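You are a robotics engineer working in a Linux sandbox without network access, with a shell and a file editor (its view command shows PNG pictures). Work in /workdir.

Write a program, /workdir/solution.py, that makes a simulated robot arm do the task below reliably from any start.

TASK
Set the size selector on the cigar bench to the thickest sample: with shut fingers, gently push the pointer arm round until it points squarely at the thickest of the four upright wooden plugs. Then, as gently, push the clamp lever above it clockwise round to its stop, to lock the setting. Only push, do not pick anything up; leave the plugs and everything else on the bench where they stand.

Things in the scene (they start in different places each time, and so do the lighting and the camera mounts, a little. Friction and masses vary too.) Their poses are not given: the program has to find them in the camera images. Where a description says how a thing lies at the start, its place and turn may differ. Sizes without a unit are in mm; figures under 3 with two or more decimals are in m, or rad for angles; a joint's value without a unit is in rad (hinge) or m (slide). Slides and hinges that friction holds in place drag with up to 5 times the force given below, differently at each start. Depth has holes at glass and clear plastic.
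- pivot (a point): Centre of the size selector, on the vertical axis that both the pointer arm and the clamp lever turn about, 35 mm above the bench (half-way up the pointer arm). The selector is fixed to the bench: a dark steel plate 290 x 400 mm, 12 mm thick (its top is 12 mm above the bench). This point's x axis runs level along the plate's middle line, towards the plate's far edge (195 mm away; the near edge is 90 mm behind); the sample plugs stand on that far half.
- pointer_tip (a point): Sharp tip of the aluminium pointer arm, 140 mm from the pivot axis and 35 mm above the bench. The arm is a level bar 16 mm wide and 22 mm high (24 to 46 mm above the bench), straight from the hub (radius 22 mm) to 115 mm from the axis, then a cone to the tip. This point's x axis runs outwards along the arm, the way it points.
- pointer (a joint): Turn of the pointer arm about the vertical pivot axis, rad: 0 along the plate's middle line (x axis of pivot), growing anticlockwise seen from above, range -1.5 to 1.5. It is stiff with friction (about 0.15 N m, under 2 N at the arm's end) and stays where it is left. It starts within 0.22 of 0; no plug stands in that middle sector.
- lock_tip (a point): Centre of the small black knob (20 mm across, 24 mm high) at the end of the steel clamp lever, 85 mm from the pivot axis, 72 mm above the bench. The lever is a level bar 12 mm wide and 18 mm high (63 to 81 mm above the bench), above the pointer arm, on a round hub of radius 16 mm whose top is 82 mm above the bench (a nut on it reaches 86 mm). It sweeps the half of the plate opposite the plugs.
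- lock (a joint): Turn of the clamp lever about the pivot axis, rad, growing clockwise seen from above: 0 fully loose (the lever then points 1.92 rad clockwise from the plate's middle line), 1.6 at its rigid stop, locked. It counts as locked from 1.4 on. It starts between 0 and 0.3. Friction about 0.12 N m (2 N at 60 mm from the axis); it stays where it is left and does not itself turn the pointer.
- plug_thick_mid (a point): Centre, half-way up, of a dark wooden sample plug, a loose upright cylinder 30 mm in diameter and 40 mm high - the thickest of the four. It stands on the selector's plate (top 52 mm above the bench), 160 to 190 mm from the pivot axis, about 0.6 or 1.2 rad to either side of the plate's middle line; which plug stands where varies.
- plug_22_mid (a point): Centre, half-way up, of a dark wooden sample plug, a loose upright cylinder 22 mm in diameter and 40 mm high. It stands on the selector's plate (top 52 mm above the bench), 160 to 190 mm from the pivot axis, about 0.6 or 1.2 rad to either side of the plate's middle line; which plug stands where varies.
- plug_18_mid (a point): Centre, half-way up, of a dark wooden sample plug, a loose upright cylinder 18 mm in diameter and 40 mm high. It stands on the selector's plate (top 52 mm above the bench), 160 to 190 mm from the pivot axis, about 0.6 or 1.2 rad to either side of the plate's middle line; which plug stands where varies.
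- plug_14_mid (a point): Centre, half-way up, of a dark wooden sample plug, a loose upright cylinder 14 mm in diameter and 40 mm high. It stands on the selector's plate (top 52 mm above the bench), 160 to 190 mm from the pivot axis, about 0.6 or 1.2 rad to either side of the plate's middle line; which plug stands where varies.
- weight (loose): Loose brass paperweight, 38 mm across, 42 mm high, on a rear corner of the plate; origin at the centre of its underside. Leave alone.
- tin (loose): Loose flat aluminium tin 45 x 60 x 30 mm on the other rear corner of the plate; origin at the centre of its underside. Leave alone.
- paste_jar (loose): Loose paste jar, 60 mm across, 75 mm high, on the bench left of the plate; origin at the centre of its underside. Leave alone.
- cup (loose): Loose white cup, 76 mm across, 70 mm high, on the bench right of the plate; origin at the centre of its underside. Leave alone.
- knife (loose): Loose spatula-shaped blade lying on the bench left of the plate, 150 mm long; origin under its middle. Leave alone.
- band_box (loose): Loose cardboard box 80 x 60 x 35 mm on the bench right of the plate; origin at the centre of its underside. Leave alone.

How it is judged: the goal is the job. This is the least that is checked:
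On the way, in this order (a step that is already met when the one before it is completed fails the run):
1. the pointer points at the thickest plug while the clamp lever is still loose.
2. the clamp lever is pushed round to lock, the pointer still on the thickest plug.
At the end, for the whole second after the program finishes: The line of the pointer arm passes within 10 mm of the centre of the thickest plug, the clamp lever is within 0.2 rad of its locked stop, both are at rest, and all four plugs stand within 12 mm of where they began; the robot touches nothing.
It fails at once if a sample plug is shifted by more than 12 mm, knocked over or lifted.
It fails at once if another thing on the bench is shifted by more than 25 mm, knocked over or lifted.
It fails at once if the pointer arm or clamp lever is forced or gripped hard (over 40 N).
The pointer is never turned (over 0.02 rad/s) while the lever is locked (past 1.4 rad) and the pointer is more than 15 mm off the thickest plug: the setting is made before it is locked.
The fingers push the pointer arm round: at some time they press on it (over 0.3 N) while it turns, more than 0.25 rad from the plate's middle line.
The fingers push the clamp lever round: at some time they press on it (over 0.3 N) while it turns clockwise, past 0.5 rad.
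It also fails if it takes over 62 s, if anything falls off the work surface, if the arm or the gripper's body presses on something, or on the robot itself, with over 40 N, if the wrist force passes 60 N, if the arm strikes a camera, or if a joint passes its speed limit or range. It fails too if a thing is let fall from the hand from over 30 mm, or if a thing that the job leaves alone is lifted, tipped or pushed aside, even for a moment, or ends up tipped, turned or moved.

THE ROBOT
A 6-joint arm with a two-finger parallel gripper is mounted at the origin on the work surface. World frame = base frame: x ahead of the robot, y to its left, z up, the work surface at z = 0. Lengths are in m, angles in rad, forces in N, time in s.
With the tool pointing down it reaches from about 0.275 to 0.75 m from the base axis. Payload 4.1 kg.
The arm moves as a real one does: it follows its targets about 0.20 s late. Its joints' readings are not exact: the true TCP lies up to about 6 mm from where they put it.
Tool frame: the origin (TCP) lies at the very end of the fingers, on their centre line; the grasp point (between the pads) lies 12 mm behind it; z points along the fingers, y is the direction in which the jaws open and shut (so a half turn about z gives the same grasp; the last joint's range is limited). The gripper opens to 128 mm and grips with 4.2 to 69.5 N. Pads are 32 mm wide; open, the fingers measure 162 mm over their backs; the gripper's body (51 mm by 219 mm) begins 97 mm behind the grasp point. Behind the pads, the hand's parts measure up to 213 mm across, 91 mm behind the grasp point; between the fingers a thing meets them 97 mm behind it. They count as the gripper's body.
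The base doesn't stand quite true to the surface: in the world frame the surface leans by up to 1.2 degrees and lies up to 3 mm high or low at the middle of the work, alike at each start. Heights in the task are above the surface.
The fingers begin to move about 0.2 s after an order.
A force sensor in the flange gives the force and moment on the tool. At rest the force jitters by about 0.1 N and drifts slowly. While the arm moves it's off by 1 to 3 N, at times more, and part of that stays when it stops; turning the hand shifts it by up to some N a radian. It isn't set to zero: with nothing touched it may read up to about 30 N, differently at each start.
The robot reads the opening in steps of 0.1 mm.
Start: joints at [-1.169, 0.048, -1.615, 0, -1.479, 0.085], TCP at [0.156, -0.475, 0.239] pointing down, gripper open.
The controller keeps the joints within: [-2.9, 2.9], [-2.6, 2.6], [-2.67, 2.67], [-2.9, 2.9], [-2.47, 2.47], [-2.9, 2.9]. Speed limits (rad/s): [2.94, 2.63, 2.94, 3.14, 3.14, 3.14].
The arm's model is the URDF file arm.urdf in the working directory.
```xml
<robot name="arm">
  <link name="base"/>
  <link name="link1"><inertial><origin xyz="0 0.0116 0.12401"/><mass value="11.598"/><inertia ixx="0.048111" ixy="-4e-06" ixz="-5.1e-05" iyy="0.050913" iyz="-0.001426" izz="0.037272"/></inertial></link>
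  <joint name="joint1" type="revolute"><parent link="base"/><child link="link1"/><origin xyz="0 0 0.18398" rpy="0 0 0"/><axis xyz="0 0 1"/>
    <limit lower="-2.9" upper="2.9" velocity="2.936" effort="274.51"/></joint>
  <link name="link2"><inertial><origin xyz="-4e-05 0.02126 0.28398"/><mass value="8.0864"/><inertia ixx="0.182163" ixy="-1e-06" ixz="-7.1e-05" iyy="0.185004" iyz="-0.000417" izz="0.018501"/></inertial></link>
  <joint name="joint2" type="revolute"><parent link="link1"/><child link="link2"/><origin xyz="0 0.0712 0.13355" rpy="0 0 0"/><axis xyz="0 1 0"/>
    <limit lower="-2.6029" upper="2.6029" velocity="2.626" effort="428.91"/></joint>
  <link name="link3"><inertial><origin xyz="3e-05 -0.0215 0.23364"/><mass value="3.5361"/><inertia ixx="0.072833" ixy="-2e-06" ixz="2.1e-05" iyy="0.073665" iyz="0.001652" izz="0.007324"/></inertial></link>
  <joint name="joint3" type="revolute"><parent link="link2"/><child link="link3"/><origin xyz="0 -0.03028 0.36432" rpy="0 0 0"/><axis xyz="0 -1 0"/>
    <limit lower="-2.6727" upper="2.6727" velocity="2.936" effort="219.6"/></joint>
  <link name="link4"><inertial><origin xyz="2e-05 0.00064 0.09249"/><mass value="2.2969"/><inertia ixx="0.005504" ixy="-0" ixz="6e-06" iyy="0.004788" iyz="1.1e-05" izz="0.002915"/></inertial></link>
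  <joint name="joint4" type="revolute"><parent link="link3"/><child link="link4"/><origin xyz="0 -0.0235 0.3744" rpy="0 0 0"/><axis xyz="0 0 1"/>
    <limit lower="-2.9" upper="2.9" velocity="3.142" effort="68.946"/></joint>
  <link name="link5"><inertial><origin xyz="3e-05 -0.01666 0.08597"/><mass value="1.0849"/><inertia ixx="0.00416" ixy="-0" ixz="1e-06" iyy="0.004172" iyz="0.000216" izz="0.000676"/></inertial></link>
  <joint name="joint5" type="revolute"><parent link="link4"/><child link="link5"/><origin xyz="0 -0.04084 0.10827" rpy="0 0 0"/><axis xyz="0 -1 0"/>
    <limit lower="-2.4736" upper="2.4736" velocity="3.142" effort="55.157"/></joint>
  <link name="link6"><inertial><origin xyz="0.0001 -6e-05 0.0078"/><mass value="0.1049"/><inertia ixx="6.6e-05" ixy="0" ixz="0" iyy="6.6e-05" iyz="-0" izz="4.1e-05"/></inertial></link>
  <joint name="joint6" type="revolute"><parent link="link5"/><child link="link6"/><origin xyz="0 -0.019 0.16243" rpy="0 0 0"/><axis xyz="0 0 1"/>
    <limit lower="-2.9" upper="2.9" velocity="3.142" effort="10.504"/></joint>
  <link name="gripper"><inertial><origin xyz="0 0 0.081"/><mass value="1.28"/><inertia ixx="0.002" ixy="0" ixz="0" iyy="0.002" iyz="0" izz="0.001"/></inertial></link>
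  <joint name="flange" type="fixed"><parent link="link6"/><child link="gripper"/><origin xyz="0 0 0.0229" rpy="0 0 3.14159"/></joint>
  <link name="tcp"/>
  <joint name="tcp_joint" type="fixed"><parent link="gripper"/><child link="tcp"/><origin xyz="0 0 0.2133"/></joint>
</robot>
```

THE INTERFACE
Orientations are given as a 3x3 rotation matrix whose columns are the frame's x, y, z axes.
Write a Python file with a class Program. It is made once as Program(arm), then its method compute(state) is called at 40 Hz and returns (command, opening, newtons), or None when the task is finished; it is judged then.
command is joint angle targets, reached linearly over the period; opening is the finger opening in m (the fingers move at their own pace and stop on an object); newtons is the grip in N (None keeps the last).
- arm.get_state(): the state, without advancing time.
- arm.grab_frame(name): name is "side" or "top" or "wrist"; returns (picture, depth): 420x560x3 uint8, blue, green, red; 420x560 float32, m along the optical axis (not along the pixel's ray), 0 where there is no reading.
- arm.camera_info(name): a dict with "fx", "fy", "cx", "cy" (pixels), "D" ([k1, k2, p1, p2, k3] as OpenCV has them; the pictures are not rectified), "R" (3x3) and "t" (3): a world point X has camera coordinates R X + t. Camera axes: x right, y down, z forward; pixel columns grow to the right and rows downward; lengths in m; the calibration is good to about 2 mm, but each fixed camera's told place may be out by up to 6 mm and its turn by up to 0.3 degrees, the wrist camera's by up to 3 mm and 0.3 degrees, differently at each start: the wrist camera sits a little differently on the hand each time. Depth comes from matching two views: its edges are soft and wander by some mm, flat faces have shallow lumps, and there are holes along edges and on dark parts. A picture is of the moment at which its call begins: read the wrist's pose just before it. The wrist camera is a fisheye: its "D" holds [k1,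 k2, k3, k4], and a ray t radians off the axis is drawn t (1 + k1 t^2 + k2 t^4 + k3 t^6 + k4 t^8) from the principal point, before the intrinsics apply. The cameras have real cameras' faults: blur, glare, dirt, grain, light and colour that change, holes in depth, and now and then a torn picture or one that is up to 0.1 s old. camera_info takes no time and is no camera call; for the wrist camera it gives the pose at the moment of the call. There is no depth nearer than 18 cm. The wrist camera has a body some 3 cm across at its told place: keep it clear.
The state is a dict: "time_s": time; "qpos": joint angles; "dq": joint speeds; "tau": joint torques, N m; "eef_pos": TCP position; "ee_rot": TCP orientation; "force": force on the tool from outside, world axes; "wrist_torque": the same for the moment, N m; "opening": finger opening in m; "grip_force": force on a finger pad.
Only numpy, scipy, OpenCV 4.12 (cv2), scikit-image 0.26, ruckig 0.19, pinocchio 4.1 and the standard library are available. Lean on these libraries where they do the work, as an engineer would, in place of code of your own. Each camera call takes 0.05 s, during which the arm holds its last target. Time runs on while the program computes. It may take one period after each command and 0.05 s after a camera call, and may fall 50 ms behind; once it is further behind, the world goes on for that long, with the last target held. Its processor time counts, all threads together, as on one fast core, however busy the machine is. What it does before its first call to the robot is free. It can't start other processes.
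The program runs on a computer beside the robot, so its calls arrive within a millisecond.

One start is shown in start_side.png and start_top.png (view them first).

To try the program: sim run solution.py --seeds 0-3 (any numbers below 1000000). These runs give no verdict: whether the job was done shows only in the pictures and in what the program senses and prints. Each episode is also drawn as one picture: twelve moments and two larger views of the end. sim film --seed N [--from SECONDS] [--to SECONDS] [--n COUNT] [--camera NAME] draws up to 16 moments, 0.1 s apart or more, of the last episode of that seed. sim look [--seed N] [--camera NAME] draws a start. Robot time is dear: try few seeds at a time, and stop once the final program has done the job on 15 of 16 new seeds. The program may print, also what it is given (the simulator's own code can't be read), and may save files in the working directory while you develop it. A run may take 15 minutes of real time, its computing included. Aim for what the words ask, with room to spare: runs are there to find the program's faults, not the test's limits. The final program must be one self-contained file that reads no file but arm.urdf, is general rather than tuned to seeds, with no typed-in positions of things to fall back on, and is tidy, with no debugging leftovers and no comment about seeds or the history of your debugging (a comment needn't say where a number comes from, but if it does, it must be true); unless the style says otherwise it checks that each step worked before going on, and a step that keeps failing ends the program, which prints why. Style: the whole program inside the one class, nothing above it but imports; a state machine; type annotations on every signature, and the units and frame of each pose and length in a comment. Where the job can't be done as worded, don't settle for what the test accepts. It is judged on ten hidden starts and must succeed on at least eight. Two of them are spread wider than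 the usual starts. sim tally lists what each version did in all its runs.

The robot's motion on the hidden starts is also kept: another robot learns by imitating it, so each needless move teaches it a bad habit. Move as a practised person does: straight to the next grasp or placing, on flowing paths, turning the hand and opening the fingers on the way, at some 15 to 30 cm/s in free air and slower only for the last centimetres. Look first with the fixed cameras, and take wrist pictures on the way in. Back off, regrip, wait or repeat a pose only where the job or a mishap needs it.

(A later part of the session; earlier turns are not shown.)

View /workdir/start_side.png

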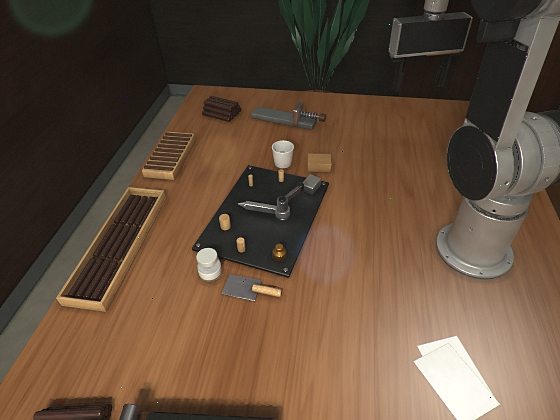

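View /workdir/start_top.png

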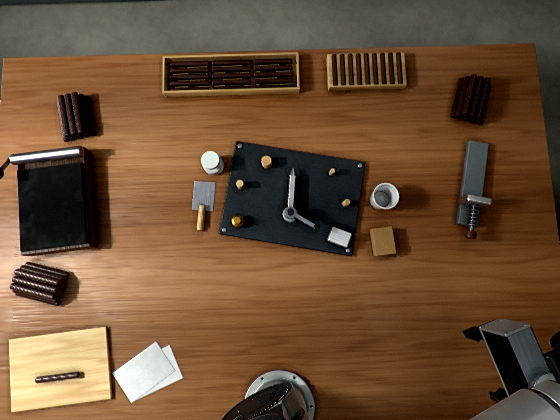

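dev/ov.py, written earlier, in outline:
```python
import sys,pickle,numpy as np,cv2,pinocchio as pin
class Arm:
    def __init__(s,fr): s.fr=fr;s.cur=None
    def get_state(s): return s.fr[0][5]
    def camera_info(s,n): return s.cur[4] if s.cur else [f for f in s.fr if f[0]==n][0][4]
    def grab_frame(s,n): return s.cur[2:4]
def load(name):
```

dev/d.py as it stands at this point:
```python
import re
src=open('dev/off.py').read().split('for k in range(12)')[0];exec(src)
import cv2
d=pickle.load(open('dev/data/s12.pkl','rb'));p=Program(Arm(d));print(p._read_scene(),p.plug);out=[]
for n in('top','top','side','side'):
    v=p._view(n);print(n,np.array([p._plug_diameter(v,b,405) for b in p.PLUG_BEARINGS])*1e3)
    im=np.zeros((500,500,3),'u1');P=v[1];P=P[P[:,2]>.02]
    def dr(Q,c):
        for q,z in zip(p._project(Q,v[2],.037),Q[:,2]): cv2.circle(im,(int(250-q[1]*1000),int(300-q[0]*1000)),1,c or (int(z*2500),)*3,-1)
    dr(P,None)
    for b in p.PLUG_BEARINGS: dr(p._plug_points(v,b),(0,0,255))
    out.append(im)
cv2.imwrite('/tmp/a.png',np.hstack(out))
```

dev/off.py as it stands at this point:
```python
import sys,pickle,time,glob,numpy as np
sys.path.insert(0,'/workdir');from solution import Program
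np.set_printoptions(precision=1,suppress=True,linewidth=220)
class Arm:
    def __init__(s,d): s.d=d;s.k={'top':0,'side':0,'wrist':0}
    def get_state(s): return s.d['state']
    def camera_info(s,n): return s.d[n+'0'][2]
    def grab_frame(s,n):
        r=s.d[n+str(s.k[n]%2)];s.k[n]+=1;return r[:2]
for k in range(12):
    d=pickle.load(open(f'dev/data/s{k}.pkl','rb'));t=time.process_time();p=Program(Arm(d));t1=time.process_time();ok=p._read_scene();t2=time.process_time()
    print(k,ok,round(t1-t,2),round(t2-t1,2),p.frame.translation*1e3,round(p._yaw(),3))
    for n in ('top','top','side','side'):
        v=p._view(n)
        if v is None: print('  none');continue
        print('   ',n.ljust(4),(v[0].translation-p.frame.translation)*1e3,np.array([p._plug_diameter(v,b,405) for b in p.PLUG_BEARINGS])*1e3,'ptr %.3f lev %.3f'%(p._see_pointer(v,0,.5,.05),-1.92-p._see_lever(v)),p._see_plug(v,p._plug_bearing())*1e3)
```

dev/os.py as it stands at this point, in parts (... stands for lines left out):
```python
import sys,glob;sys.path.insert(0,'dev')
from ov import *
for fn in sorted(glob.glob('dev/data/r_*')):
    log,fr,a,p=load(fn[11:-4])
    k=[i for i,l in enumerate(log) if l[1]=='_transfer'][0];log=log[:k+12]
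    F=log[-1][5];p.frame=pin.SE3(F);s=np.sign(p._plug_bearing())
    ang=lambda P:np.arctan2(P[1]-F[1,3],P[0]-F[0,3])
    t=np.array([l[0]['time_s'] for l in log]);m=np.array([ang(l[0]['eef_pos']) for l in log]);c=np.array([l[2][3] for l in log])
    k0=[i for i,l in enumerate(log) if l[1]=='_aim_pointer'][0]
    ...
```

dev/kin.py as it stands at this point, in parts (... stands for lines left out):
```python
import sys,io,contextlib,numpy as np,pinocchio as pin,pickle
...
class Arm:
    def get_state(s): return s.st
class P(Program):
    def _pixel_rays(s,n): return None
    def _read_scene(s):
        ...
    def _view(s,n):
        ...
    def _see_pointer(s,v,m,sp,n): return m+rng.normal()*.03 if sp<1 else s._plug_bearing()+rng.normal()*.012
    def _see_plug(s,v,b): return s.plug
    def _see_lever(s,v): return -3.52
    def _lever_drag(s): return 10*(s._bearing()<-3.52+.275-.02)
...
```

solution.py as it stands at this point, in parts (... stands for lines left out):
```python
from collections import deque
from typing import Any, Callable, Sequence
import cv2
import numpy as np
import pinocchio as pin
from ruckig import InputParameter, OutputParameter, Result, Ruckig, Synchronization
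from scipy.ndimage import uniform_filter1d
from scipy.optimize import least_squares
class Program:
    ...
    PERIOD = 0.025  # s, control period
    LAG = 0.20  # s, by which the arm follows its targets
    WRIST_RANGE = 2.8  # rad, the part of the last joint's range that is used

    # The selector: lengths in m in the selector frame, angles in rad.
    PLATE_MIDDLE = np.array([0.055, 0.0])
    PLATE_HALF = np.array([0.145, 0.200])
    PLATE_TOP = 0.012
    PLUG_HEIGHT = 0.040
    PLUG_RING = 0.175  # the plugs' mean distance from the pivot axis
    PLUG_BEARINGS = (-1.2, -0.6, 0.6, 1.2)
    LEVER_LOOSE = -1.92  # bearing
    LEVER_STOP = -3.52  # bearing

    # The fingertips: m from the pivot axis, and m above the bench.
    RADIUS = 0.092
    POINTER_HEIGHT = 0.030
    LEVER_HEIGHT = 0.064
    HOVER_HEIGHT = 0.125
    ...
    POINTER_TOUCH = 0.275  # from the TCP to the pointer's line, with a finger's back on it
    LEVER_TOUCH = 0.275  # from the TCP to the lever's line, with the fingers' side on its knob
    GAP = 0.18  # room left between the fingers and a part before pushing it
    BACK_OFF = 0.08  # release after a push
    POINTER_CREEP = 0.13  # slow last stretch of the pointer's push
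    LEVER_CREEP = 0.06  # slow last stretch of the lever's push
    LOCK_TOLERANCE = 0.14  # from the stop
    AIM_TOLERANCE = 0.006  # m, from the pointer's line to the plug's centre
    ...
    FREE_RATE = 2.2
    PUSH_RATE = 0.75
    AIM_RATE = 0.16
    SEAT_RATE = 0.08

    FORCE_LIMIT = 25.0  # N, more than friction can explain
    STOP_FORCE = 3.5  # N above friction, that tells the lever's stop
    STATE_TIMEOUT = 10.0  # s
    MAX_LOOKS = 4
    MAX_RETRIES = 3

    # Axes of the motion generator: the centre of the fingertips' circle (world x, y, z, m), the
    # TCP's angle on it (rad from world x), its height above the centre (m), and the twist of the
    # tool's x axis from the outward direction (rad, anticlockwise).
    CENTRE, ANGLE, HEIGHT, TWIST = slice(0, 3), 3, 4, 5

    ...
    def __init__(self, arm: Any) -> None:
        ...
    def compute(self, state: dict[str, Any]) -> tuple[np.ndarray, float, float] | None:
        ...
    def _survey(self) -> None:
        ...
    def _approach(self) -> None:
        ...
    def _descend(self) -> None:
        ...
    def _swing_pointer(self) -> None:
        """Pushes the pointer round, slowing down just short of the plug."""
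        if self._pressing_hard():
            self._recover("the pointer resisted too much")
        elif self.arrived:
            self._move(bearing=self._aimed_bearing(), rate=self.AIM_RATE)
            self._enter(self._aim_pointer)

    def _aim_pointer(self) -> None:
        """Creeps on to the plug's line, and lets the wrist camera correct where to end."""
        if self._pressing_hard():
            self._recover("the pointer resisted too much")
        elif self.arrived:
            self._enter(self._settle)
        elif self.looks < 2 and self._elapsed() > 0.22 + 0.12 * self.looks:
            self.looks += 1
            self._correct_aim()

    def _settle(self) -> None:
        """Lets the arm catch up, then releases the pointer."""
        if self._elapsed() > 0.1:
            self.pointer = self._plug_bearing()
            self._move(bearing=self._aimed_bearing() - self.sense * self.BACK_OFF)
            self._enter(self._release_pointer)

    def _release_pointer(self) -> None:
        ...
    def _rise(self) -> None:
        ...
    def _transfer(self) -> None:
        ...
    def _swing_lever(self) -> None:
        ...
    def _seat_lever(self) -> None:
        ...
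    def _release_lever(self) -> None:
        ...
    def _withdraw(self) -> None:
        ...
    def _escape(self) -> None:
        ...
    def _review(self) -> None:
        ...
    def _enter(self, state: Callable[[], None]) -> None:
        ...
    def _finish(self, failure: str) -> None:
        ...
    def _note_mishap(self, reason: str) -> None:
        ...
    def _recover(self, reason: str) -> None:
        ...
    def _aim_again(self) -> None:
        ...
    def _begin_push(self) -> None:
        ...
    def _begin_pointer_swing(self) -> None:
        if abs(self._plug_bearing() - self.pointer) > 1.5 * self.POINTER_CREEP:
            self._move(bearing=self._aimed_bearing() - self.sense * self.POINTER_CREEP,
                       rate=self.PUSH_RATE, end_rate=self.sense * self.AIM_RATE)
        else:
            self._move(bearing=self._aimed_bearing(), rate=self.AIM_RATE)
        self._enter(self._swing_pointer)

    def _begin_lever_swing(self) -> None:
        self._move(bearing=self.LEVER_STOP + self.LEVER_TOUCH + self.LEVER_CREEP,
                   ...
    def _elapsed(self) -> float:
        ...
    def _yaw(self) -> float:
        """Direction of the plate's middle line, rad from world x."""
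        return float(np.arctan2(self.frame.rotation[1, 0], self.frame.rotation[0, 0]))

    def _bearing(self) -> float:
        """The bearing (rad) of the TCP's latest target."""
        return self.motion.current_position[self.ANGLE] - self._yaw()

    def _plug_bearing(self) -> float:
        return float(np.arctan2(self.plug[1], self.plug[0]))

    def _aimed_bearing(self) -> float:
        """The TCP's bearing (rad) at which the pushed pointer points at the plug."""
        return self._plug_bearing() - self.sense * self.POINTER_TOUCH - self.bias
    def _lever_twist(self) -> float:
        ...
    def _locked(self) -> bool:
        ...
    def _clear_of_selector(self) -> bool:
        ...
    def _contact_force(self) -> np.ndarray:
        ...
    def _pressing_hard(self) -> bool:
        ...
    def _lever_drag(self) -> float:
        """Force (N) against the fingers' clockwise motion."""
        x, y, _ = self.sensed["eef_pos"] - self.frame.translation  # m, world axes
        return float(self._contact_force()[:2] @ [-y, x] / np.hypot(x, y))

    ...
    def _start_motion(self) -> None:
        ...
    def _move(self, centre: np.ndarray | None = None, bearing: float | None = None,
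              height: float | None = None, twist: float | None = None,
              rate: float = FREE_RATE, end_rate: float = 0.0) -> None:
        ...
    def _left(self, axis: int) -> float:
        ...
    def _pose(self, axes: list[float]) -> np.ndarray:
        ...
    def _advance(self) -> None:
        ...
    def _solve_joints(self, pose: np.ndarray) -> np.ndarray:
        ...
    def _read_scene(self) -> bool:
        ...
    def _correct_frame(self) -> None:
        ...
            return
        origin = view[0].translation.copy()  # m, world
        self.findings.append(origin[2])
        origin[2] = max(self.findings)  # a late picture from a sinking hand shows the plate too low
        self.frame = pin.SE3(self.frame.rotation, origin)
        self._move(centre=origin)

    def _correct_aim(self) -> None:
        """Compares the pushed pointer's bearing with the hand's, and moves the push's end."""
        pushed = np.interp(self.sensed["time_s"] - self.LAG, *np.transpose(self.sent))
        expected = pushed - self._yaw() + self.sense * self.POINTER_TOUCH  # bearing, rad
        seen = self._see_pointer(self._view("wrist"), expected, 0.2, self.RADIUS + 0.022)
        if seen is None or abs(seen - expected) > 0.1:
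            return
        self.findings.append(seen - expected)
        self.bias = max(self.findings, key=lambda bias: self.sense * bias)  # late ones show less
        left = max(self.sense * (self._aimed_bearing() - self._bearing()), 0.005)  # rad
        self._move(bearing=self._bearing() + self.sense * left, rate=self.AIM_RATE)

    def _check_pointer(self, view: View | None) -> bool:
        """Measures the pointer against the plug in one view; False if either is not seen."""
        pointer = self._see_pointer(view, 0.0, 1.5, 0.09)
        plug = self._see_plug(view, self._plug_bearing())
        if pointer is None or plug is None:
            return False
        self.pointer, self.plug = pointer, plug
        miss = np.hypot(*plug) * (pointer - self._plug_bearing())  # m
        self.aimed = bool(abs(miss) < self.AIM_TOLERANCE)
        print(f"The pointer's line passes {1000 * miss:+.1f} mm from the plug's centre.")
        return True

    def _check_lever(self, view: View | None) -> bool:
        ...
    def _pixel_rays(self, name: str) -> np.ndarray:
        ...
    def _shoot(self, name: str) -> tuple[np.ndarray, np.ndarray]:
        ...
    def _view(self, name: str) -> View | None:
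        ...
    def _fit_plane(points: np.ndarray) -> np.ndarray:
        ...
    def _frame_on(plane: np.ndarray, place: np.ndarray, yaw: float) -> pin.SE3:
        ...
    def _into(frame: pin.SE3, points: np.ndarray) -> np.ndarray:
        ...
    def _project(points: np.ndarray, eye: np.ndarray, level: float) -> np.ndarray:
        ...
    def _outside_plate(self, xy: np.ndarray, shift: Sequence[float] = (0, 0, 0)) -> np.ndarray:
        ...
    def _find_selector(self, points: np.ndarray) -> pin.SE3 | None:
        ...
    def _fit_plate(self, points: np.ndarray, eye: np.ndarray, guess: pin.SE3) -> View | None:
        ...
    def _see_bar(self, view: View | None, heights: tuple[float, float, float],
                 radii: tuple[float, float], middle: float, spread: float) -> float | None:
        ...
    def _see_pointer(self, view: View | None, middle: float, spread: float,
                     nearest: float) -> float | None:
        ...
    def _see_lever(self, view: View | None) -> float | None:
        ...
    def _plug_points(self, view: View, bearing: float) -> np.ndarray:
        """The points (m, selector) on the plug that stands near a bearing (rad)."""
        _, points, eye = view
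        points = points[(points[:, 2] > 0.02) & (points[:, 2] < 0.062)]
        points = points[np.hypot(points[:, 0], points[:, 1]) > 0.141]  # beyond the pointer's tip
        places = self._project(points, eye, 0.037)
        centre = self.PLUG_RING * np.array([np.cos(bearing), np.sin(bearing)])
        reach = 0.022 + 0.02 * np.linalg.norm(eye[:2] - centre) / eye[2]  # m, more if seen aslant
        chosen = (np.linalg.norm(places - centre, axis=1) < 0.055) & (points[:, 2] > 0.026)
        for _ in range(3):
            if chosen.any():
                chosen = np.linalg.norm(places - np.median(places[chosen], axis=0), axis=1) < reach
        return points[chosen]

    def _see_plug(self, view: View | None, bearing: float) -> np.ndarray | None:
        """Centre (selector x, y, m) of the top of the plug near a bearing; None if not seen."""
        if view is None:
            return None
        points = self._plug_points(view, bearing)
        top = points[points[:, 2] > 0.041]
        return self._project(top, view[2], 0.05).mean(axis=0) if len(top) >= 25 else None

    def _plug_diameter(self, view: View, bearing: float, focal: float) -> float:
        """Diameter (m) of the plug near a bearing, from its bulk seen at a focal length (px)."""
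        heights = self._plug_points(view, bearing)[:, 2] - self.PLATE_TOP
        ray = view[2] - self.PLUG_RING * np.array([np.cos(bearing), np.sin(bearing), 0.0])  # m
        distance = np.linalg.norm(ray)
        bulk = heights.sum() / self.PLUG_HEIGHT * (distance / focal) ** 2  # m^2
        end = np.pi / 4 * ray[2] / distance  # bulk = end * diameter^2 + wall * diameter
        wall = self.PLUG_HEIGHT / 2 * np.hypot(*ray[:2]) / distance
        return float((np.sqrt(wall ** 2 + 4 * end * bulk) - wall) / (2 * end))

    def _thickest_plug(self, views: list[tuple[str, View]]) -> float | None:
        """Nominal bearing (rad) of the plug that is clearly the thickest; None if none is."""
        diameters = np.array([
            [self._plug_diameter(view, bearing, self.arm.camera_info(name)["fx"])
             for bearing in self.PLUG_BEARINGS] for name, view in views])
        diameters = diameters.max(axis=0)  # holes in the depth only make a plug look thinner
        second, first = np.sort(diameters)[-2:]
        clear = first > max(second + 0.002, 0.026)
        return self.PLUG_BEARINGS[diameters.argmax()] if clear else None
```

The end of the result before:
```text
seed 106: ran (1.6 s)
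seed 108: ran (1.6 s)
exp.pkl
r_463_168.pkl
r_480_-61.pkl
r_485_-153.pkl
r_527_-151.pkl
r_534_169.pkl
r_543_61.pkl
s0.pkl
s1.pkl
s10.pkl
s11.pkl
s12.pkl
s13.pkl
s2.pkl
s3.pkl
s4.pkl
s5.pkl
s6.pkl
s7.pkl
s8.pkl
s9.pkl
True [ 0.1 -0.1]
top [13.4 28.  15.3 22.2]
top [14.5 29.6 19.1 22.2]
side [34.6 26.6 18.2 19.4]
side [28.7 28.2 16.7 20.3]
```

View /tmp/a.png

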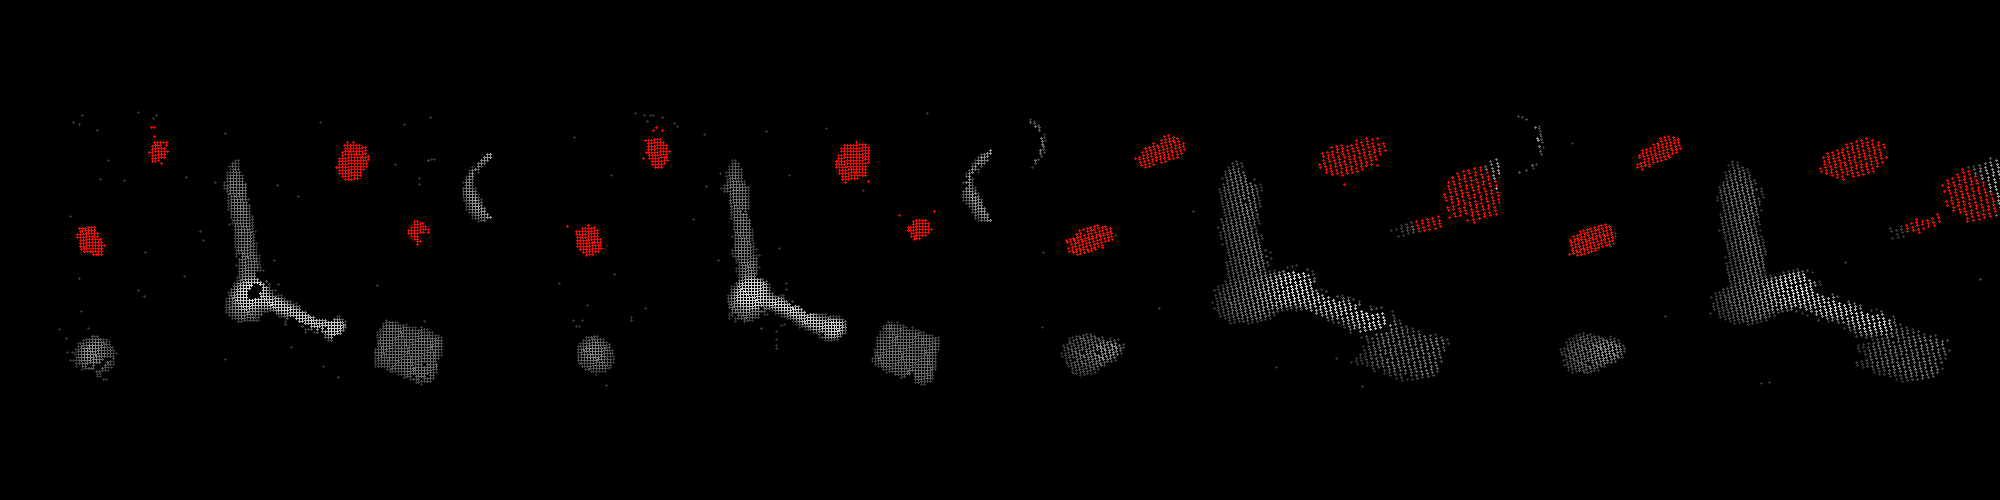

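```bash
cd /workdir; python - <<'E'
s=open('solution.py').read()
def rep(a,b):
    global s
    assert s.count(a)==1,a
    s=s.replace(a,b)
rep("""        points = points[np.hypot(points[:, 0], points[:, 1]) > 0.141]  # beyond the pointer's tip
""","""        radii = np.hypot(points[:, 0], points[:, 1])
        # Only between the pointer's tip and the things that stand round the plate.
        points = points[(radii > 0.141) & (radii < 0.215) & (self._outside_plate(points) < 0.0)]
""")
rep("""        diameters = diameters.max(axis=0)  # holes in the depth only make a plug look thinner
""","""        diameters = np.median(diameters, axis=0)
""")
open('solution.py','w').write(s)
E
cat > dev/d2.py <<'E'
src=open('dev/off.py').read().split('for k in range(12)')[0];exec(src)
for k in range(14):
    d=pickle.load(open(f'dev/data/s{k}.pkl','rb'));p=Program(Arm(d));ok=p._read_scene()
    a,b=d['top0'][1][130:330,110:420]==0,d['top1'][1][130:330,110:420]==0
    print(k,ok,round(p._plug_bearing(),2),*[np.array([p._plug_diameter(v,b,405) for b in p.PLUG_BEARINGS])*1e3 for v in map(p._view,('top','top','side','side'))],'holes',a.sum(),(a&b).sum())
E
python dev/d2.py
cat > dev/d3.py <<'E'
import sys,glob;sys.path.insert(0,'dev')
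from ov import *
np.set_printoptions(precision=1,suppress=True,linewidth=220)
for fn in sorted(glob.glob('dev/data/r_*')):
    log,fr,a,p=load(fn[11:-4]);tp={b:[] for b in p.PLUG_BEARINGS};print(fn,round(p._plug_bearing(),1))
    for f in fr[:3]:
        if f[0]=='top':
            a.cur=f;v=p._view('top')
            for b in tp: Q=p._plug_points(v,b);Q=Q[Q[:,2]>.026];tp[b].append((p._project(Q,v[2],.037).mean(0),p._see_plug(v,b)))
    for f in fr:
        if f[0]!='wrist' or f[1]=='_aim_pointer':continue
        a.cur=f;v=p._view('wrist');o=[]
        for b in tp:
            Q=p._plug_points(v,b);Q=Q[Q[:,2]>.046]
            if len(Q)>20:
                xy=p._project(Q,v[2],.052);c=xy.mean(0);q=p._see_plug(v,b)
                o.append(f"{b}: D{2e3*np.sqrt(2*xy.var(0).sum()):.1f} n{len(Q)} sil{(np.mean([t[0] for t in tp[b]],0)-c)*1e3}"+(f" top{(np.mean([t[1] for t in tp[b]],0)-c)*1e3} w{(q-c)*1e3}" if abs(b-p._plug_bearing())<.2 else ''))
        print('  ',f[1][:5],' | '.join(o))
E
python dev/d3.py
```

```text
0 True -0.58 [20.1 30.8 16.  17.6] [20.4 30.  15.2 16.5] [16.8 28.5 13.6 16.4] [18.1 28.7 12.9 16.3] holes 410 110
1 True -0.6 [13.6 30.3 21.5 19.4] [12.7 28.9 22.2 19.4] [13.2 29.  19.3 17.6] [13.8 29.2 20.1 18. ] holes 602 122
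2 True -1.19 [29.2 13.2 20.1 17.1] [27.9 15.9 19.3 18.6] [26.6  9.8 19.6 15.9] [28.9 11.6 20.7 17.8] holes 1272 244
3 True -0.65 [14.5 32.1 21.  18.2] [15.2 29.9 21.8 16.5] [11.7 24.1 19.2 17.3] [ 9.2 27.5 20.1 18.4] holes 1831 298
4 True -1.22 [30.1 19.8 21.9 15.3] [29.4 18.8 23.4 15.3] [27.8 18.  21.8 13.4] [26.8 15.3 22.1 14. ] holes 476 115
5 True 1.17 [17.3 23.3 14.8 29.6] [17.2 23.7 13.1 30.6] [15.5 20.3 14.5 30.4] [16.6 21.  14.1 32.1] holes 658 148
6 True 0.66 [14.5 21.2 28.7 18. ] [14.3 19.5 30.1 17.1] [11.7 21.9 26.9 15.8] [12.6 22.7 28.4 16.8] holes 1306 174
7 True 0.59 [17.1 21.2 26.9 14.6] [17.9 22.8 28.2 13.2] [15.1 19.6 27.1 13.5] [16.1 20.7 26.5 14. ] holes 786 190
8 True 0.6 [14.4 21.1 33.2 19. ] [13.2 22.  32.1 17.3] [12.  20.5 29.2 17. ] [12.1 20.  30.1 16.6] holes 1628 222
9 True -1.18 [30.1 21.3 13.7 16.9] [30.  21.7 11.8 17.7] [23.9 19.3 12.9 16.8] [24.9 20.7 12.6 16.1] holes 915 194
10 True 0.6 [21.2 15.8 29.1 15. ] [22.6 17.  31.8 13.7] [19.9 15.8 29.6 13.8] [17.9 15.3 28.3 13. ] holes 2372 554
11 True -0.6 [18.5 34.3 23.1 13.9] [17.  34.1 23.1 13.5] [13.4 28.3 22.  13.8] [17.6 29.7 19.2 12.6] holes 418 103
12 True -0.64 [13.4 28.  15.3 22.2] [14.5 29.6 19.1 22.2] [10.1 26.4 18.2 19.4] [ 8.5 28.  16.7 20.3] holes 1468 186
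13 True -1.25 [29.5 22.3 15.9 12.7] [28.8 21.2 17.4 12.6] [24.6 18.5 15.4 13.5] [24.6 19.2 16.3 14.4] holes 725 150
dev/data/r_463_168.pkl -1.2
   _desc -1.2: D30.9 n124 sil[-0.4 -1.3] top[-2.3 -0.2] w[-0.2  0.2] | -0.6: D19.5 n72 sil[2.7 0.6] | 0.6: D20.4 n114 sil[0.1 0.6] | 1.2: D14.2 n41 sil[-1.3  1.5]
   _desc -1.2: D31.9 n137 sil[-0.8 -1.3] top[-2.7 -0.2] w[0.2 0.4] | -0.6: D18.6 n74 sil[ 2.3 -0.9] | 0.6: D20.4 n139 sil[0.1 0.4] | 1.2: D14.7 n53 sil[-1.1  1.6]
   _tran -1.2: D28.8 n381 sil[-0.5  2.3] top[-2.4  3.4] w[-0.4 -0.2] | -0.6: D17.8 n129 sil[3.1 3.6]
dev/data/r_480_-61.pkl -0.6
   _desc -1.2: D15.0 n27 sil[-4. -5.] | -0.6: D29.9 n173 sil[-0.8 -3.3] top[-2.6 -2.3] w[0.  0.1] | 0.6: D21.0 n111 sil[0.5 2.1] | 1.2: D18.6 n66 sil[-1.   0.8]
   _desc -1.2: D17.2 n34 sil[-4.2 -4.7] | -0.6: D29.6 n196 sil[-1.2 -4.2] top[-3.  -3.2] w[0.1 0.1] | 0.6: D20.7 n138 sil[0.8 1.7] | 1.2: D18.7 n82 sil[-0.8  0.7]
   _tran -1.2: D14.8 n60 sil[-5.9 -1.8] | -0.6: D28.9 n378 sil[-1.8 -0.4] top[-3.5  0.6] w[-0.2 -0.2] | 0.6: D23.0 n139 sil[0.7 5.2]
dev/data/r_485_-153.pkl -0.6
   _desc -1.2: D22.9 n72 sil[-0.5 -5.2] | -0.6: D29.7 n173 sil[ 0.7 -2.7] top[-2.1 -1.4] w[ 0.2 -0. ] | 0.6: D13.2 n45 sil[1.5 1.4] | 1.2: D18.3 n65 sil[-1.8  1.2]
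   _desc -1.2: D23.2 n75 sil[ 0.1 -5.2] | -0.6: D30.7 n202 sil[ 0.7 -2.6] top[-2.1 -1.2] w[0.  0.1] | 0.6: D12.1 n48 sil[1.4 1.1] | 1.2: D19.0 n81 sil[-1.5  1.4]
   _tran -1.2: D22.9 n122 sil[-1.6 -1. ] | -0.6: D28.8 n375 sil[-0.5 -0.1] top[-3.3  1.2] w[-0.2 -0.3] | 0.6: D14.9 n62 sil[1.  4.5]
dev/data/r_527_-151.pkl 0.6
   _desc -1.2: D14.1 n45 sil[ 0.2 -1.7] | -0.6: D20.4 n122 sil[0.5 0. ] | 0.6: D30.7 n170 sil[-0.3  4.3] top[-2.9  4.2] w[-0.2 -0. ] | 1.2: D19.0 n43 sil[-1.4  5.2]
   _desc -1.2: D14.9 n57 sil[-0.1 -2. ] | -0.6: D21.0 n160 sil[ 0.2 -0.2] | 0.6: D30.4 n190 sil[-0.4  3.6] top[-3.   3.6] w[ 0.2 -0.4] | 1.2: D16.8 n32 sil[-4.4  6.8]
   _tran -0.6: D22.5 n173 sil[ 0.2 -3.3] | 0.6: D29.4 n342 sil[-0.8  1.4] top[-3.5  1.4] w[-0.1  0. ] | 1.2: D19.7 n94 sil[-2.2  2.3]
   _desc -0.6: D22.2 n98 sil[ 0.9 -3.3] | 0.6: D28.9 n224 sil[-0.7  0.1] top[-3.4  0.1] w[-0.   0.1] | 1.2: D18.7 n68 sil[-1.1  1. ]
   _desc -0.6: D22.0 n106 sil[ 0.8 -4.3] | 0.6: D28.3 n236 sil[-1.4 -0.1] top[-4.1 -0.2] w[ 0.1 -0.1] | 1.2: D17.9 n72 sil[-1.6  0.8]
   _tran -0.6: D22.5 n165 sil[ 0.5 -3.5] | 0.6: D29.6 n358 sil[-0.9  1.1] top[-3.6  1.1] w[0.1 0.1] | 1.2: D20.1 n101 sil[-2.4  1.8]
   _revi -1.2: D13.6 n34 sil[ 3.2 -4.2] | -0.6: D22.9 n104 sil[ 3.9 -2.1] | 0.6: D30.2 n182 sil[3.  1.9] top[0.3 1.8] w[0. 0.] | 1.2: D19.4 n71 sil[2.3 2.4]
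dev/data/r_534_169.pkl 1.2
   _desc -1.2: D18.0 n66 sil[-4.1 -1.9] | -0.6: D21.0 n118 sil[-1.   0.5] | 0.6: D14.1 n36 sil[-0.9  3.6] | 1.2: D31.4 n122 sil[-0.1  5.9] top[-2.   2.5] w[ 0.2 -0.7]
   _desc -1.2: D18.6 n82 sil[-3.8 -2.4] | -0.6: D21.4 n157 sil[-0.8  0.4] | 0.6: D14.8 n48 sil[-0.5  3.4] | 1.2: D28.5 n109 sil[-2.3  9.2] top[-4.2  5.7] w[ 0.  -0.5]
   _tran 0.6: D12.9 n77 sil[ 0.1 -1. ] | 1.2: D29.5 n364 sil[-0.1  2.2] top[-2.  -1.2] w[-0.1  0.1]
dev/data/r_543_61.pkl -1.2
   _desc -1.2: D30.7 n141 sil[-0.  -4.4] top[-2.  -4.2] w[-0.1 -0.1] | -0.6: D14.5 n46 sil[ 2.1 -3.3] | 0.6: D21.1 n119 sil[2.2 0.2] | 1.2: D18.5 n64 sil[-1.4  1.8]
   _desc -1.2: D31.3 n157 sil[ 0.  -4.3] top[-2.  -4.1] w[0.3 0.1] | -0.6: D13.9 n49 sil[ 1.7 -4.4] | 0.6: D21.1 n147 sil[1.9 0. ] | 1.2: D18.0 n71 sil[-1.9  2.1]
   _tran -1.2: D28.7 n387 sil[0.9 1.2] top[-1.1  1.3] w[-0.3 -0.1] | -0.6: D13.9 n79 sil[3.3 2. ]
   _desc -1.2: D28.5 n218 sil[3.  1.3] top[1.  1.4] w[ 0. -0.] | -0.6: D14.5 n40 sil[4.7 2.3]
   _desc -1.2: D28.3 n235 sil[3.8 1.8] top[1.8 1.9] w[0.2 0.1] | -0.6: D14.3 n43 sil[4.8 2.7]
   _tran -1.2: D28.3 n384 sil[2.  1.1] top[0.  1.2] w[-0.1 -0.3] | -0.6: D14.1 n78 sil[3.9 2. ] | 0.6: D23.4 n77 sil[2.3 7.6]
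   _desc -1.2: D28.1 n218 sil[3.1 1.1] top[1.1 1.2] w[ 0.2 -0.1] | -0.6: D14.7 n46 sil[4.6 1.7]
   _desc -1.2: D28.6 n245 sil[3.4 1.3] top[1.4 1.4] w[0.1 0.1] | -0.6: D14.4 n47 sil[4.6 2. ]
   _tran -1.2: D28.3 n385 sil[1.9 1.1] top[-0.1  1.2] w[-0.1 -0.2] | -0.6: D14.4 n82 sil[3.5 2.1] | 0.6: D23.3 n79 sil[2.  6.6]
   _revi -1.2: D30.0 n163 sil[ 3.8 -3.4] top[ 1.7 -3.3] w[-0.   0.1] | -0.6: D15.0 n43 sil[ 5.3 -2.5] | 0.6: D22.2 n94 sil[4.8 0.1] | 1.2: D19.1 n65 sil[1.7 1.8]
```

```bash
cd /workdir; python - <<'E'
s=open('solution.py').read()
def rep(a,b):
    global s
    assert s.count(a)==1,a
    s=s.replace(a,b)
a=s.index("    def _see_plug(");b=s.index("    def _plug_diameter(")
s=s[:a]+'''    def _see_plug(self, view: View, bearing: float) -> np.ndarray | None:
        """Centre (selector x, y, m) of the outline of the plug near a bearing; None if not seen."""
        points = self._plug_points(view, bearing)
        outline = self._project(points[points[:, 2] > 0.026], view[2], 0.037)
        return outline.mean(axis=0) if len(outline) >= 40 else None

    def _see_thick_top(self, view: View) -> np.ndarray | None:
        """Centre (selector x, y, m) of the thick plug's top in a close view; None if not seen."""
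        for bearing in sorted(self.PLUG_BEARINGS, key=lambda b: abs(b - self._plug_bearing())):
            points = self._plug_points(view, bearing)
            top = self._project(points[points[:, 2] > 0.046], view[2], 0.052)
            if len(top) >= 80 and np.sqrt(8 * top.var(axis=0).sum()) > self.THICK:  # its diameter
                return top.mean(axis=0)
        return None

'''+s[b:]
rep("""        \"\"\"Measures the pointer against the plug in one view; False if either is not seen.\"\"\"
        pointer = self._see_pointer(view, 0.0, 1.5, 0.09)
        plug = self._see_plug(view, self._plug_bearing())
        if pointer is None or plug is None:
""","""        \"\"\"Measures the pointer against the thick plug in one view; False if either is not seen.\"\"\"
        pointer = self._see_pointer(view, 0.0, 1.5, 0.09)
        plug = None if pointer is None else self._see_thick_top(view)
        if plug is None:
""")
rep("max(second + 0.002, 0.026)","max(second + 0.002, self.THICK)")
rep("""    PLUG_BEARINGS =""","""    THICK = 0.026  # diameter that only the thickest plug exceeds
    PLUG_BEARINGS =""")
rep("    MAX_LOOKS = 4\n","    MAX_LOOKS = 5\n")
open('solution.py','w').write(s)
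E
awk 'length>100{print FILENAME":"NR}' solution.py; python dev/d2.py | cut -c1-16 | tr '\n' ';'
cat > dev/d4.py <<'E'
import sys,glob;sys.path.insert(0,'dev')
from ov import *
for fn in sorted(glob.glob('dev/data/r_*')):
    log,fr,a,p=load(fn[11:-4]);pl=p.plug.copy()
    for f in fr:
        if f[1] in('_transfer','_review'):
            a.cur=f;p.plug=pl;p._check_pointer(p._view('wrist')) or print('FAIL')
E
python dev/d4.py | tr '\n' ' ' | sed "s/The pointer's line passes//g; s/from the plug's centre//g"
sed -i 's/def _see_plug(s,v,b)/def _see_thick_top(s,v)/' dev/kin.py; python dev/kin.py
cat > dev/inj.py <<'E'

Base2 = Program
class Program(Base2):
    def _thickest_plug(s, views):
        b=super()._thickest_plug(views); print('true',b); return 1.2 if b<0 else -0.6
    def _see_plug(s,v,b):
        Q=s._plug_points(v,b); return Q[:,:2].mean(0)
E
cat solution.py dev/tail.py dev/inj.py > dev/fault.py; sim run dev/fault.py --seeds 108; sim run solution.py --seeds 106,108
```

```text
0 True -0.58 [20;1 True -0.6 [13.;2 True -1.19 [29;3 True -0.65 [14;4 True -1.21 [30;5 True 1.17 [17.;6 True 0.65 [14.;7 True 0.59 [17.;8 True 0.59 [14.;9 True -1.17 [30;10 True 0.6 [21.;11 True -0.6 [18;12 True -0.64 [1;13 True -1.24 [2; -0.4 mm .  -2.6 mm .  -0.5 mm .  -11.6 mm .  -3.9 mm .  -5.1 mm .  +1.1 mm .  -14.5 mm .  -6.2 mm .  +0.4 mm .  +0.7 mm . {'Set to the thickest plug and locked.': 150} [0.82 0.71 0.96 0.   0.41 1.75] [-1.17 -0.37 -2.34 -0.   -1.48 -1.98] [ 0.79  0.88 -0.86  0.   -1.01  2.8 ] [ 9.9    11.5375 13.325 ] 3.719243054597301e-14 0.1614656393287991 0
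seed 108: ran (26.93 s, 0.06 s of it while the program computed)
  peaks (forces smoothed over 0.04 s; joint_speed as a share of its limit): {'wrist_N': 17.06, 'joint_speed': 0.56}
  printed:
    true -1.2
    frame [3.4 5.3 0.7] h 0.117
    frame [-0.3 -0.1  0. ] h 0.091
    aim [0.009] sense 1.0 left 0.081
    aim [0.009 0.008] sense 1.0 left 0.061
    Mishap: the pointer could not be checked.
    The pointer's line passes +439.0 mm from the plug's centre.
    The lever is +1.45 rad from its stop.
    frame [ 0.4 -2.6 -1.6] h 0.119
    frame [-0.2 -0.2  0.1] h 0.095
    aim [-0.004] sense -1.0 left 0.080
    aim [-0.004 -0.006] sense -1.0 left 0.058
    The pointer's line passes -3.8 mm from the plug's centre.
    The lever is +0.01 rad from its stop.
    Set to the thickest plug and locked.
    _approach@0.06 _descend@2.76 _swing_pointer@3.51 _aim_pointer@5.73 _settle@6.53 _release_pointer@6.63 _rise@6.81 _transfer@6.83 _escape@7.83 _review@8.66 _approach@11.11 _descend@13.48 _swing_pointer@14.26 _aim_pointer@17.88 _settle@18.68 _release_pointer@18.78 _rise@18.96 _transfer@19.31 _swing_lever@20.51 _seat_lever@22.71 _release_lever@24.53 _withdraw@24.76
    477_125 yaw -0.13 plug -1.23
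seed 108 drawn, picture: /workdir/pics/film_40_108.png
1 run
seed 106: ran (13.57 s, 0.07 s of it while the program computed)
  peaks (forces smoothed over 0.04 s; joint_speed as a share of its limit): {'wrist_N': 13.26, 'joint_speed': 0.36}
  printed:
    The pointer's line passes -3.5 mm from the plug's centre.
    The lever is +0.01 rad from its stop.
    Set to the thickest plug and locked.
seed 108: ran (14.38 s, 0.06 s of it while the program computed)
  peaks (forces smoothed over 0.04 s; joint_speed as a share of its limit): {'wrist_N': 17.31, 'joint_speed': 0.5}
  printed:
    The pointer's line passes -4.3 mm from the plug's centre.
    The lever is +0.01 rad from its stop.
    Set to the thickest plug and locked.
seed 106 drawn, picture: /workdir/pics/film_42_106.png
seed 108 drawn, picture: /workdir/pics/film_42_108.png
2 run
```

```bash
cd /workdir; cat > dev/d5.py <<'E'
import sys,glob;sys.path.insert(0,'dev')
from ov import *
np.set_printoptions(precision=1,suppress=True,linewidth=220)
log,fr,a,p=load('477_125');F=log[-1][5]
for f in fr:
    a.cur=f;v=p._view(f[0])
    if v is None: continue
    q=p._see_thick_top(v) if f[0]=='wrist' else p._see_plug(v,-1.2);P=f[5]['eef_pos']
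    print('%.2f'%f[5]['time_s'],f[0],f[1],(v[0].translation-F[:3,3])*1e3,'yaw %.3f'%np.arctan2(v[0].rotation[1,0],v[0].rotation[0,0]),None if q is None else (q*1e3,round(np.arctan2(q[1],q[0]),3)),p._see_pointer(v,0,1.5,.114),p._see_pointer(v,0,1.5,.09),'eef %.3f'%np.arctan2(P[1]-F[1,3],P[0]-F[0,3]))
for l in log:
    P=l[0]['eef_pos']
    if 17.7<l[0]['time_s']<19.4: print('%.2f'%l[0]['time_s'],l[1],'cmd %.3f eef %.3f drag %.1f z %.3f'%(l[2][3],np.arctan2(P[1]-F[1,3],P[0]-F[0,3]),l[3],P[2]))
E
python dev/d5.py | awk 'NR<30||NR%2'; python dev/ov.py 477_125
```

View /tmp/a.png

```text
0.06 top _survey [-2.4 -1.8 -0.1] yaw -0.117 (array([  58.7, -170.3]), np.float64(-1.239)) -0.20681959704558733 -0.19561976470929482 eef -2.066
0.11 top _survey [-3.  -2.  -0.1] yaw -0.117 (array([  59.2, -170.5]), np.float64(-1.237)) -0.199353577711291 -0.1962828852561516 eef -2.066
0.16 side _survey [ 0.6  2.3 -2.1] yaw -0.120 (array([  60.3, -170.9]), np.float64(-1.232)) -0.20161792746179724 -0.19750311553845631 eef -2.066
3.16 wrist _descend [1.  3.5 0.4] yaw -0.131 (array([  61.8, -169.4]), np.float64(-1.221)) -0.20141455050154064 -0.19926630143671553 eef -0.813
3.36 wrist _descend [0.8 3.4 0.5] yaw -0.131 (array([  62.2, -168.5]), np.float64(-1.217)) -0.19917649085466674 -0.19768422667064553 eef -0.799
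5.96 wrist _aim_pointer [-0.8 -0.5 -0.2] yaw -0.131 None 1.1323033611342586 1.1313880377769974 eef 0.742
6.08 wrist _aim_pointer [-0.8 -0.5 -0.3] yaw -0.132 None 1.151496594786987 1.1506574604919693 eef 0.762
7.46 wrist _transfer [-0.7 -0.6 -0.1] yaw -0.132 None 1.2449430669135446 1.2465230919420933 eef 0.302
7.53 wrist _transfer [-0.5 -0.5 -0.1] yaw -0.132 None 1.2446867148359668 1.2474055212158126 eef 0.149
7.61 wrist _transfer [-0.5 -0.5  0.1] yaw -0.133 None 1.2493561963956836 1.2484829682361553 eef 0.007
7.68 wrist _transfer [-0.4 -0.3  0.1] yaw -0.130 None 1.247368647979609 1.247219146649019 eef -0.137
7.76 wrist _transfer [-0.3  0.1  0.1] yaw -0.130 None 1.2396283509954842 1.2444782704678206 eef -0.291
11.11 wrist _review [-0.1  2.8  1.5] yaw -0.130 (array([  58.5, -166.8]), np.float64(-1.234)) 1.2508301180659946 1.250115421006051 eef 2.994
13.88 wrist _descend [ 0.3  0.1 -0. ] yaw -0.131 None 1.2566080409136295 1.254588774477494 eef 1.510
14.08 wrist _descend [-0.1 -0.   0.1] yaw -0.133 None 1.2584492223591903 1.2545829302343132 eef 1.556
18.11 wrist _aim_pointer [1.9 4.2 0.6] yaw -0.128 None -1.124984201988478 -1.1257975535211295 eef -0.958
18.23 wrist _aim_pointer [1.8 4.1 0.6] yaw -0.127 None -1.1471241376522436 -1.1509941776490362 eef -0.980
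19.58 wrist _transfer [1.8 4.2 0.6] yaw -0.129 (array([  61.3, -170.3]), np.float64(-1.225)) -1.2451436123774182 -1.2462924445179202 eef -1.003
25.58 side _withdraw [ 0.8  2.9 -2. ] yaw -0.122 (array([  60.6, -172.2]), np.float64(-1.233)) None -1.253204448656302 eef 2.925
17.71 _swing_pointer cmd -0.923 eef -0.751 drag 7.4 z 0.028
17.73 _swing_pointer cmd -0.936 eef -0.770 drag 7.1 z 0.028
17.76 _swing_pointer cmd -0.946 eef -0.789 drag 7.2 z 0.028
17.78 _swing_pointer cmd -0.953 eef -0.807 drag 7.4 z 0.028
17.81 _swing_pointer cmd -0.959 eef -0.825 drag 7.6 z 0.028
17.83 _swing_pointer cmd -0.963 eef -0.843 drag 7.7 z 0.028
17.86 _swing_pointer cmd -0.968 eef -0.860 drag 7.8 z 0.028
17.88 _swing_pointer cmd -0.972 eef -0.876 drag 7.7 z 0.028
17.91 _aim_pointer cmd -0.976 eef -0.891 drag 7.4 z 0.028
17.93 _aim_pointer cmd -0.980 eef -0.904 drag 7.4 z 0.028
17.98 _aim_pointer cmd -0.988 eef -0.925 drag 7.3 z 0.028
18.03 _aim_pointer cmd -0.996 eef -0.940 drag 7.1 z 0.028
18.08 _aim_pointer cmd -1.004 eef -0.953 drag 7.0 z 0.028
18.18 _aim_pointer cmd -1.020 eef -0.972 drag 6.9 z 0.028
18.23 _aim_pointer cmd -1.036 eef -0.980 drag 7.1 z 0.028
18.33 _aim_pointer cmd -1.044 eef -0.998 drag 7.0 z 0.028
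18.38 _aim_pointer cmd -1.052 eef -1.008 drag 6.9 z 0.028
18.43 _aim_pointer cmd -1.060 eef -1.017 drag 6.8 z 0.028
18.48 _aim_pointer cmd -1.068 eef -1.028 drag 6.7 z 0.028
18.53 _aim_pointer cmd -1.075 eef -1.038 drag 6.7 z 0.028
18.58 _aim_pointer cmd -1.081 eef -1.047 drag 6.7 z 0.028
18.63 _aim_pointer cmd -1.082 eef -1.056 drag 6.8 z 0.028
18.68 _aim_pointer cmd -1.082 eef -1.064 drag 6.6 z 0.028
18.73 _settle cmd -1.082 eef -1.072 drag 6.7 z 0.028
18.78 _settle cmd -1.082 eef -1.077 drag 6.7 z 0.028
18.83 _release_pointer cmd -1.079 eef -1.080 drag 6.8 z 0.028
18.88 _release_pointer cmd -1.069 eef -1.081 drag 6.7 z 0.028
18.93 _release_pointer cmd -1.052 eef -1.081 drag 6.6 z 0.028
18.98 _rise cmd -1.032 eef -1.081 drag 6.5 z 0.028
19.03 _rise cmd -1.015 eef -1.079 drag 4.9 z 0.028
19.08 _rise cmd -1.005 eef -1.076 drag 2.8 z 0.028
19.13 _rise cmd -1.002 eef -1.065 drag 2.7 z 0.028
19.18 _rise cmd -1.002 eef -1.049 drag 3.0 z 0.028
19.23 _rise cmd -1.002 eef -1.034 drag 2.7 z 0.029
19.28 _rise cmd -1.002 eef -1.024 drag 3.1 z 0.030
19.33 _transfer cmd -1.003 eef -1.021 drag 3.1 z 0.032
19.38 _transfer cmd -1.008 eef -1.020 drag 2.5 z 0.036
```

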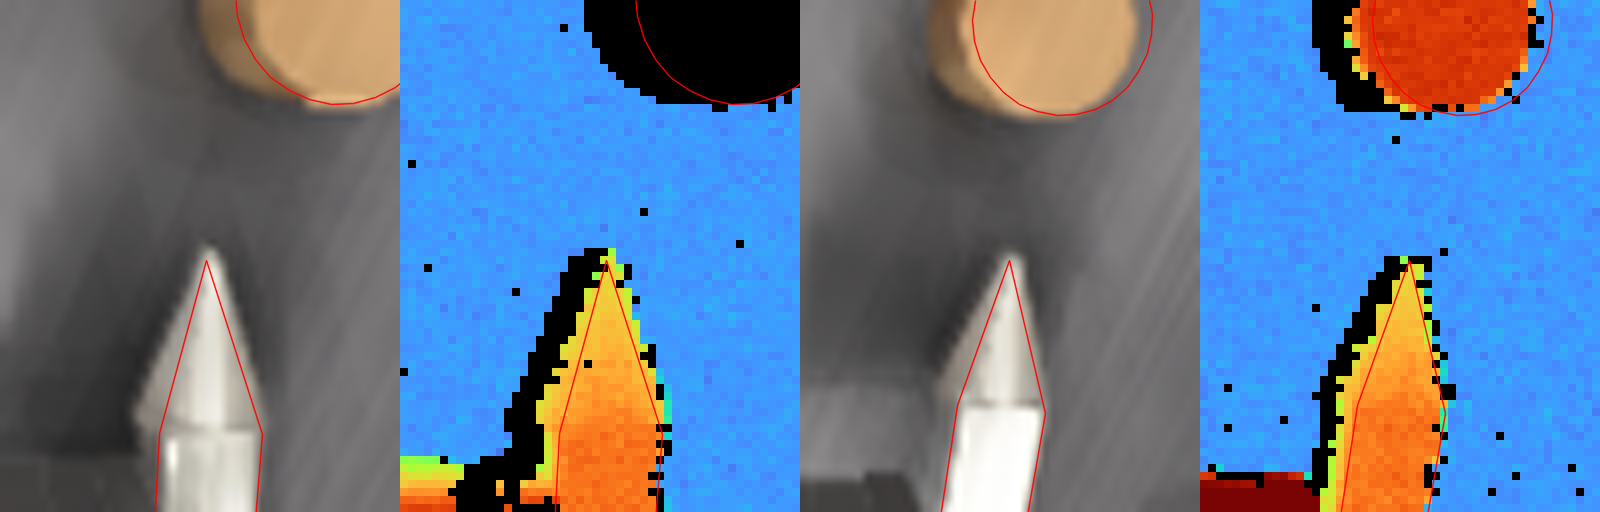

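```bash
cd /workdir; python - <<'E'
s=open('solution.py').read()
def rep(a,b):
    global s
    assert s.count(a)==1,a
    s=s.replace(a,b)
rep("""            self._correct_aim()

""","""            self._correct_aim()
        elif self._left(self.ANGLE) > 0.012:
            due = np.interp(self.sensed["time_s"] - self.LAG, *np.transpose(self.sent))
            give = due - self._yaw() - self._sensed_bearing()  # rad, the arm yields to the load
            left = max(self.sense * (self._aimed_bearing() + give - self._bearing()), 0.01)  # rad
            self._move(bearing=self._bearing() + self.sense * left, rate=self.AIM_RATE)

""")
rep("self._move(bearing=self._aimed_bearing() - self.sense * self.BACK_OFF)","self._move(bearing=self._bearing() - self.sense * self.BACK_OFF)")
rep("""end_rate=self.sense * self.AIM_RATE)
        else:
            self._move(bearing=self._aimed_bearing(), rate=self.AIM_RATE)
        self._enter(self._swing_pointer)
""","""end_rate=self.sense * self.AIM_RATE)
            self._enter(self._swing_pointer)
        else:
            self._move(bearing=self._aimed_bearing(), rate=self.AIM_RATE)
            self._enter(self._aim_pointer)
            self.looks = self.MAX_LOOKS  # a mere nudge leaves no time for pictures in contact
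""")
a=s.index("    def _correct_aim(");b=s.index("    def _check_pointer(")
s=s[:a]+'''    def _correct_aim(self) -> None:
        """Measures how the pushed pointer's bearing differs from what the hand's implies."""
        expected = self._sensed_bearing() + self.sense * self.POINTER_TOUCH  # bearing, rad
        seen = self._see_pointer(self._view("wrist"), expected, 0.2, self.RADIUS + 0.022)
        if seen is not None and abs(seen - expected) < 0.1:
            self.findings.append(seen - expected)
            # A late picture shows the pointer less far on than it is.
            self.bias = max(self.findings, key=lambda bias: self.sense * bias)

'''+s[b:]
rep("""    def _plug_bearing(self)""",'''    def _sensed_bearing(self) -> float:
        """The TCP's bearing (rad) as the joints read it."""
        x, y, _ = self._into(self.frame, self.sensed["eef_pos"])  # m, selector
        return float(np.arctan2(y, x))

    def _plug_bearing(self)''')
rep("""        x, y, _ = self._into(self.frame, self.sensed["eef_pos"])  # m, selector
        return float(np.arctan2(y, x))""","""        x, y, _ = self.sensed["eef_pos"] - self.frame.translation  # m, world axes
        return float(np.arctan2(y, x) - self._yaw())""")
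open('solution.py','w').write(s)
E
awk 'length>100{print FILENAME":"NR}' solution.py; python dev/kin.py
cat > dev/inj.py <<'E'

Base2 = Program
class Program(Base2):
    def _correct_aim(s):
        super()._correct_aim()
        if not s.mishaps: s.bias += 0.06*s.sense
E
cat solution.py dev/tail.py dev/inj.py > dev/fault.py; sim run dev/fault.py --seeds 114; sim run solution.py --seeds 106,108,100
```

```text
{'Set to the thickest plug and locked.': 150} [0.82 0.71 0.96 0.   0.41 1.75] [-1.17 -0.37 -2.34 -0.   -1.48 -1.98] [ 0.79  0.88 -0.86  0.   -1.01  2.8 ] [ 9.975 11.55  13.375] 3.719001738701138e-14 0.16146563932879865 0
seed 114: ran (16.17 s)
  peaks (forces smoothed over 0.04 s; joint_speed as a share of its limit): {'wrist_N': 12.73, 'joint_speed': 0.28}
  printed:
    frame [ 8.2  2.9 -2.9] h 0.118
    frame [-0.1 -0.4  0. ] h 0.094
    aim [0.002] sense -1.0 left 0.108
    aim [0.002 0.001] sense -1.0 left 0.026
    The pointer's line passes +7.0 mm from the plug's centre.
    The pointer's line passes +6.8 mm from the plug's centre.
    Mishap: the pointer missed the plug.
    frame [ 0.1  0.9 -0.3] h 0.116
    frame [-0.2 -0.   0. ] h 0.099
    The pointer's line passes +4.0 mm from the plug's centre.
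    The lever is -0.03 rad from its stop.
    Set to the thickest plug and locked.
    _approach@0.00 _descend@2.35 _swing_pointer@3.10 _aim_pointer@3.90 _settle@4.47 _release_pointer@4.58 _rise@4.75 _transfer@5.10 _approach@5.45 _descend@6.58 _aim_pointer@7.38 _settle@8.85 _release_pointer@8.97 _rise@9.15 _transfer@9.50 _swing_lever@10.70 _seat_lever@12.82 _release_lever@13.80 _withdraw@14.03
    505_-143 yaw 0.16 plug -0.56
seed 114 drawn, picture: /workdir/pics/film_43_114.png
1 run
seed 106: ran (13.52 s, 0.07 s of it while the program computed)
  peaks (forces smoothed over 0.04 s; joint_speed as a share of its limit): {'wrist_N': 13.25, 'joint_speed': 0.36}
  printed:
    The pointer's line passes -2.0 mm from the plug's centre.
    The lever is -0.02 rad from its stop.
    Set to the thickest plug and locked.
seed 108: ran (14.31 s, 0.06 s of it while the program computed)
  peaks (forces smoothed over 0.04 s; joint_speed as a share of its limit): {'wrist_N': 17.21, 'joint_speed': 0.49}
  printed:
    The pointer's line passes -2.4 mm from the plug's centre.
    The lever is -0.00 rad from its stop.
    Set to the thickest plug and locked.
seed 100: ran (13.6 s, 0.05 s of it while the program computed)
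  peaks (forces smoothed over 0.04 s; joint_speed as a share of its limit): {'wrist_N': 11.94, 'joint_speed': 0.4}
  printed:
    The pointer's line passes +1.6 mm from the plug's centre.
    The lever is +0.02 rad from its stop.
    Set to the thickest plug and locked.
seed 100 drawn, picture: /workdir/pics/film_46_100.png
seed 106 drawn, picture: /workdir/pics/film_46_106.png
seed 108 drawn, picture: /workdir/pics/film_46_108.png
3 run
```

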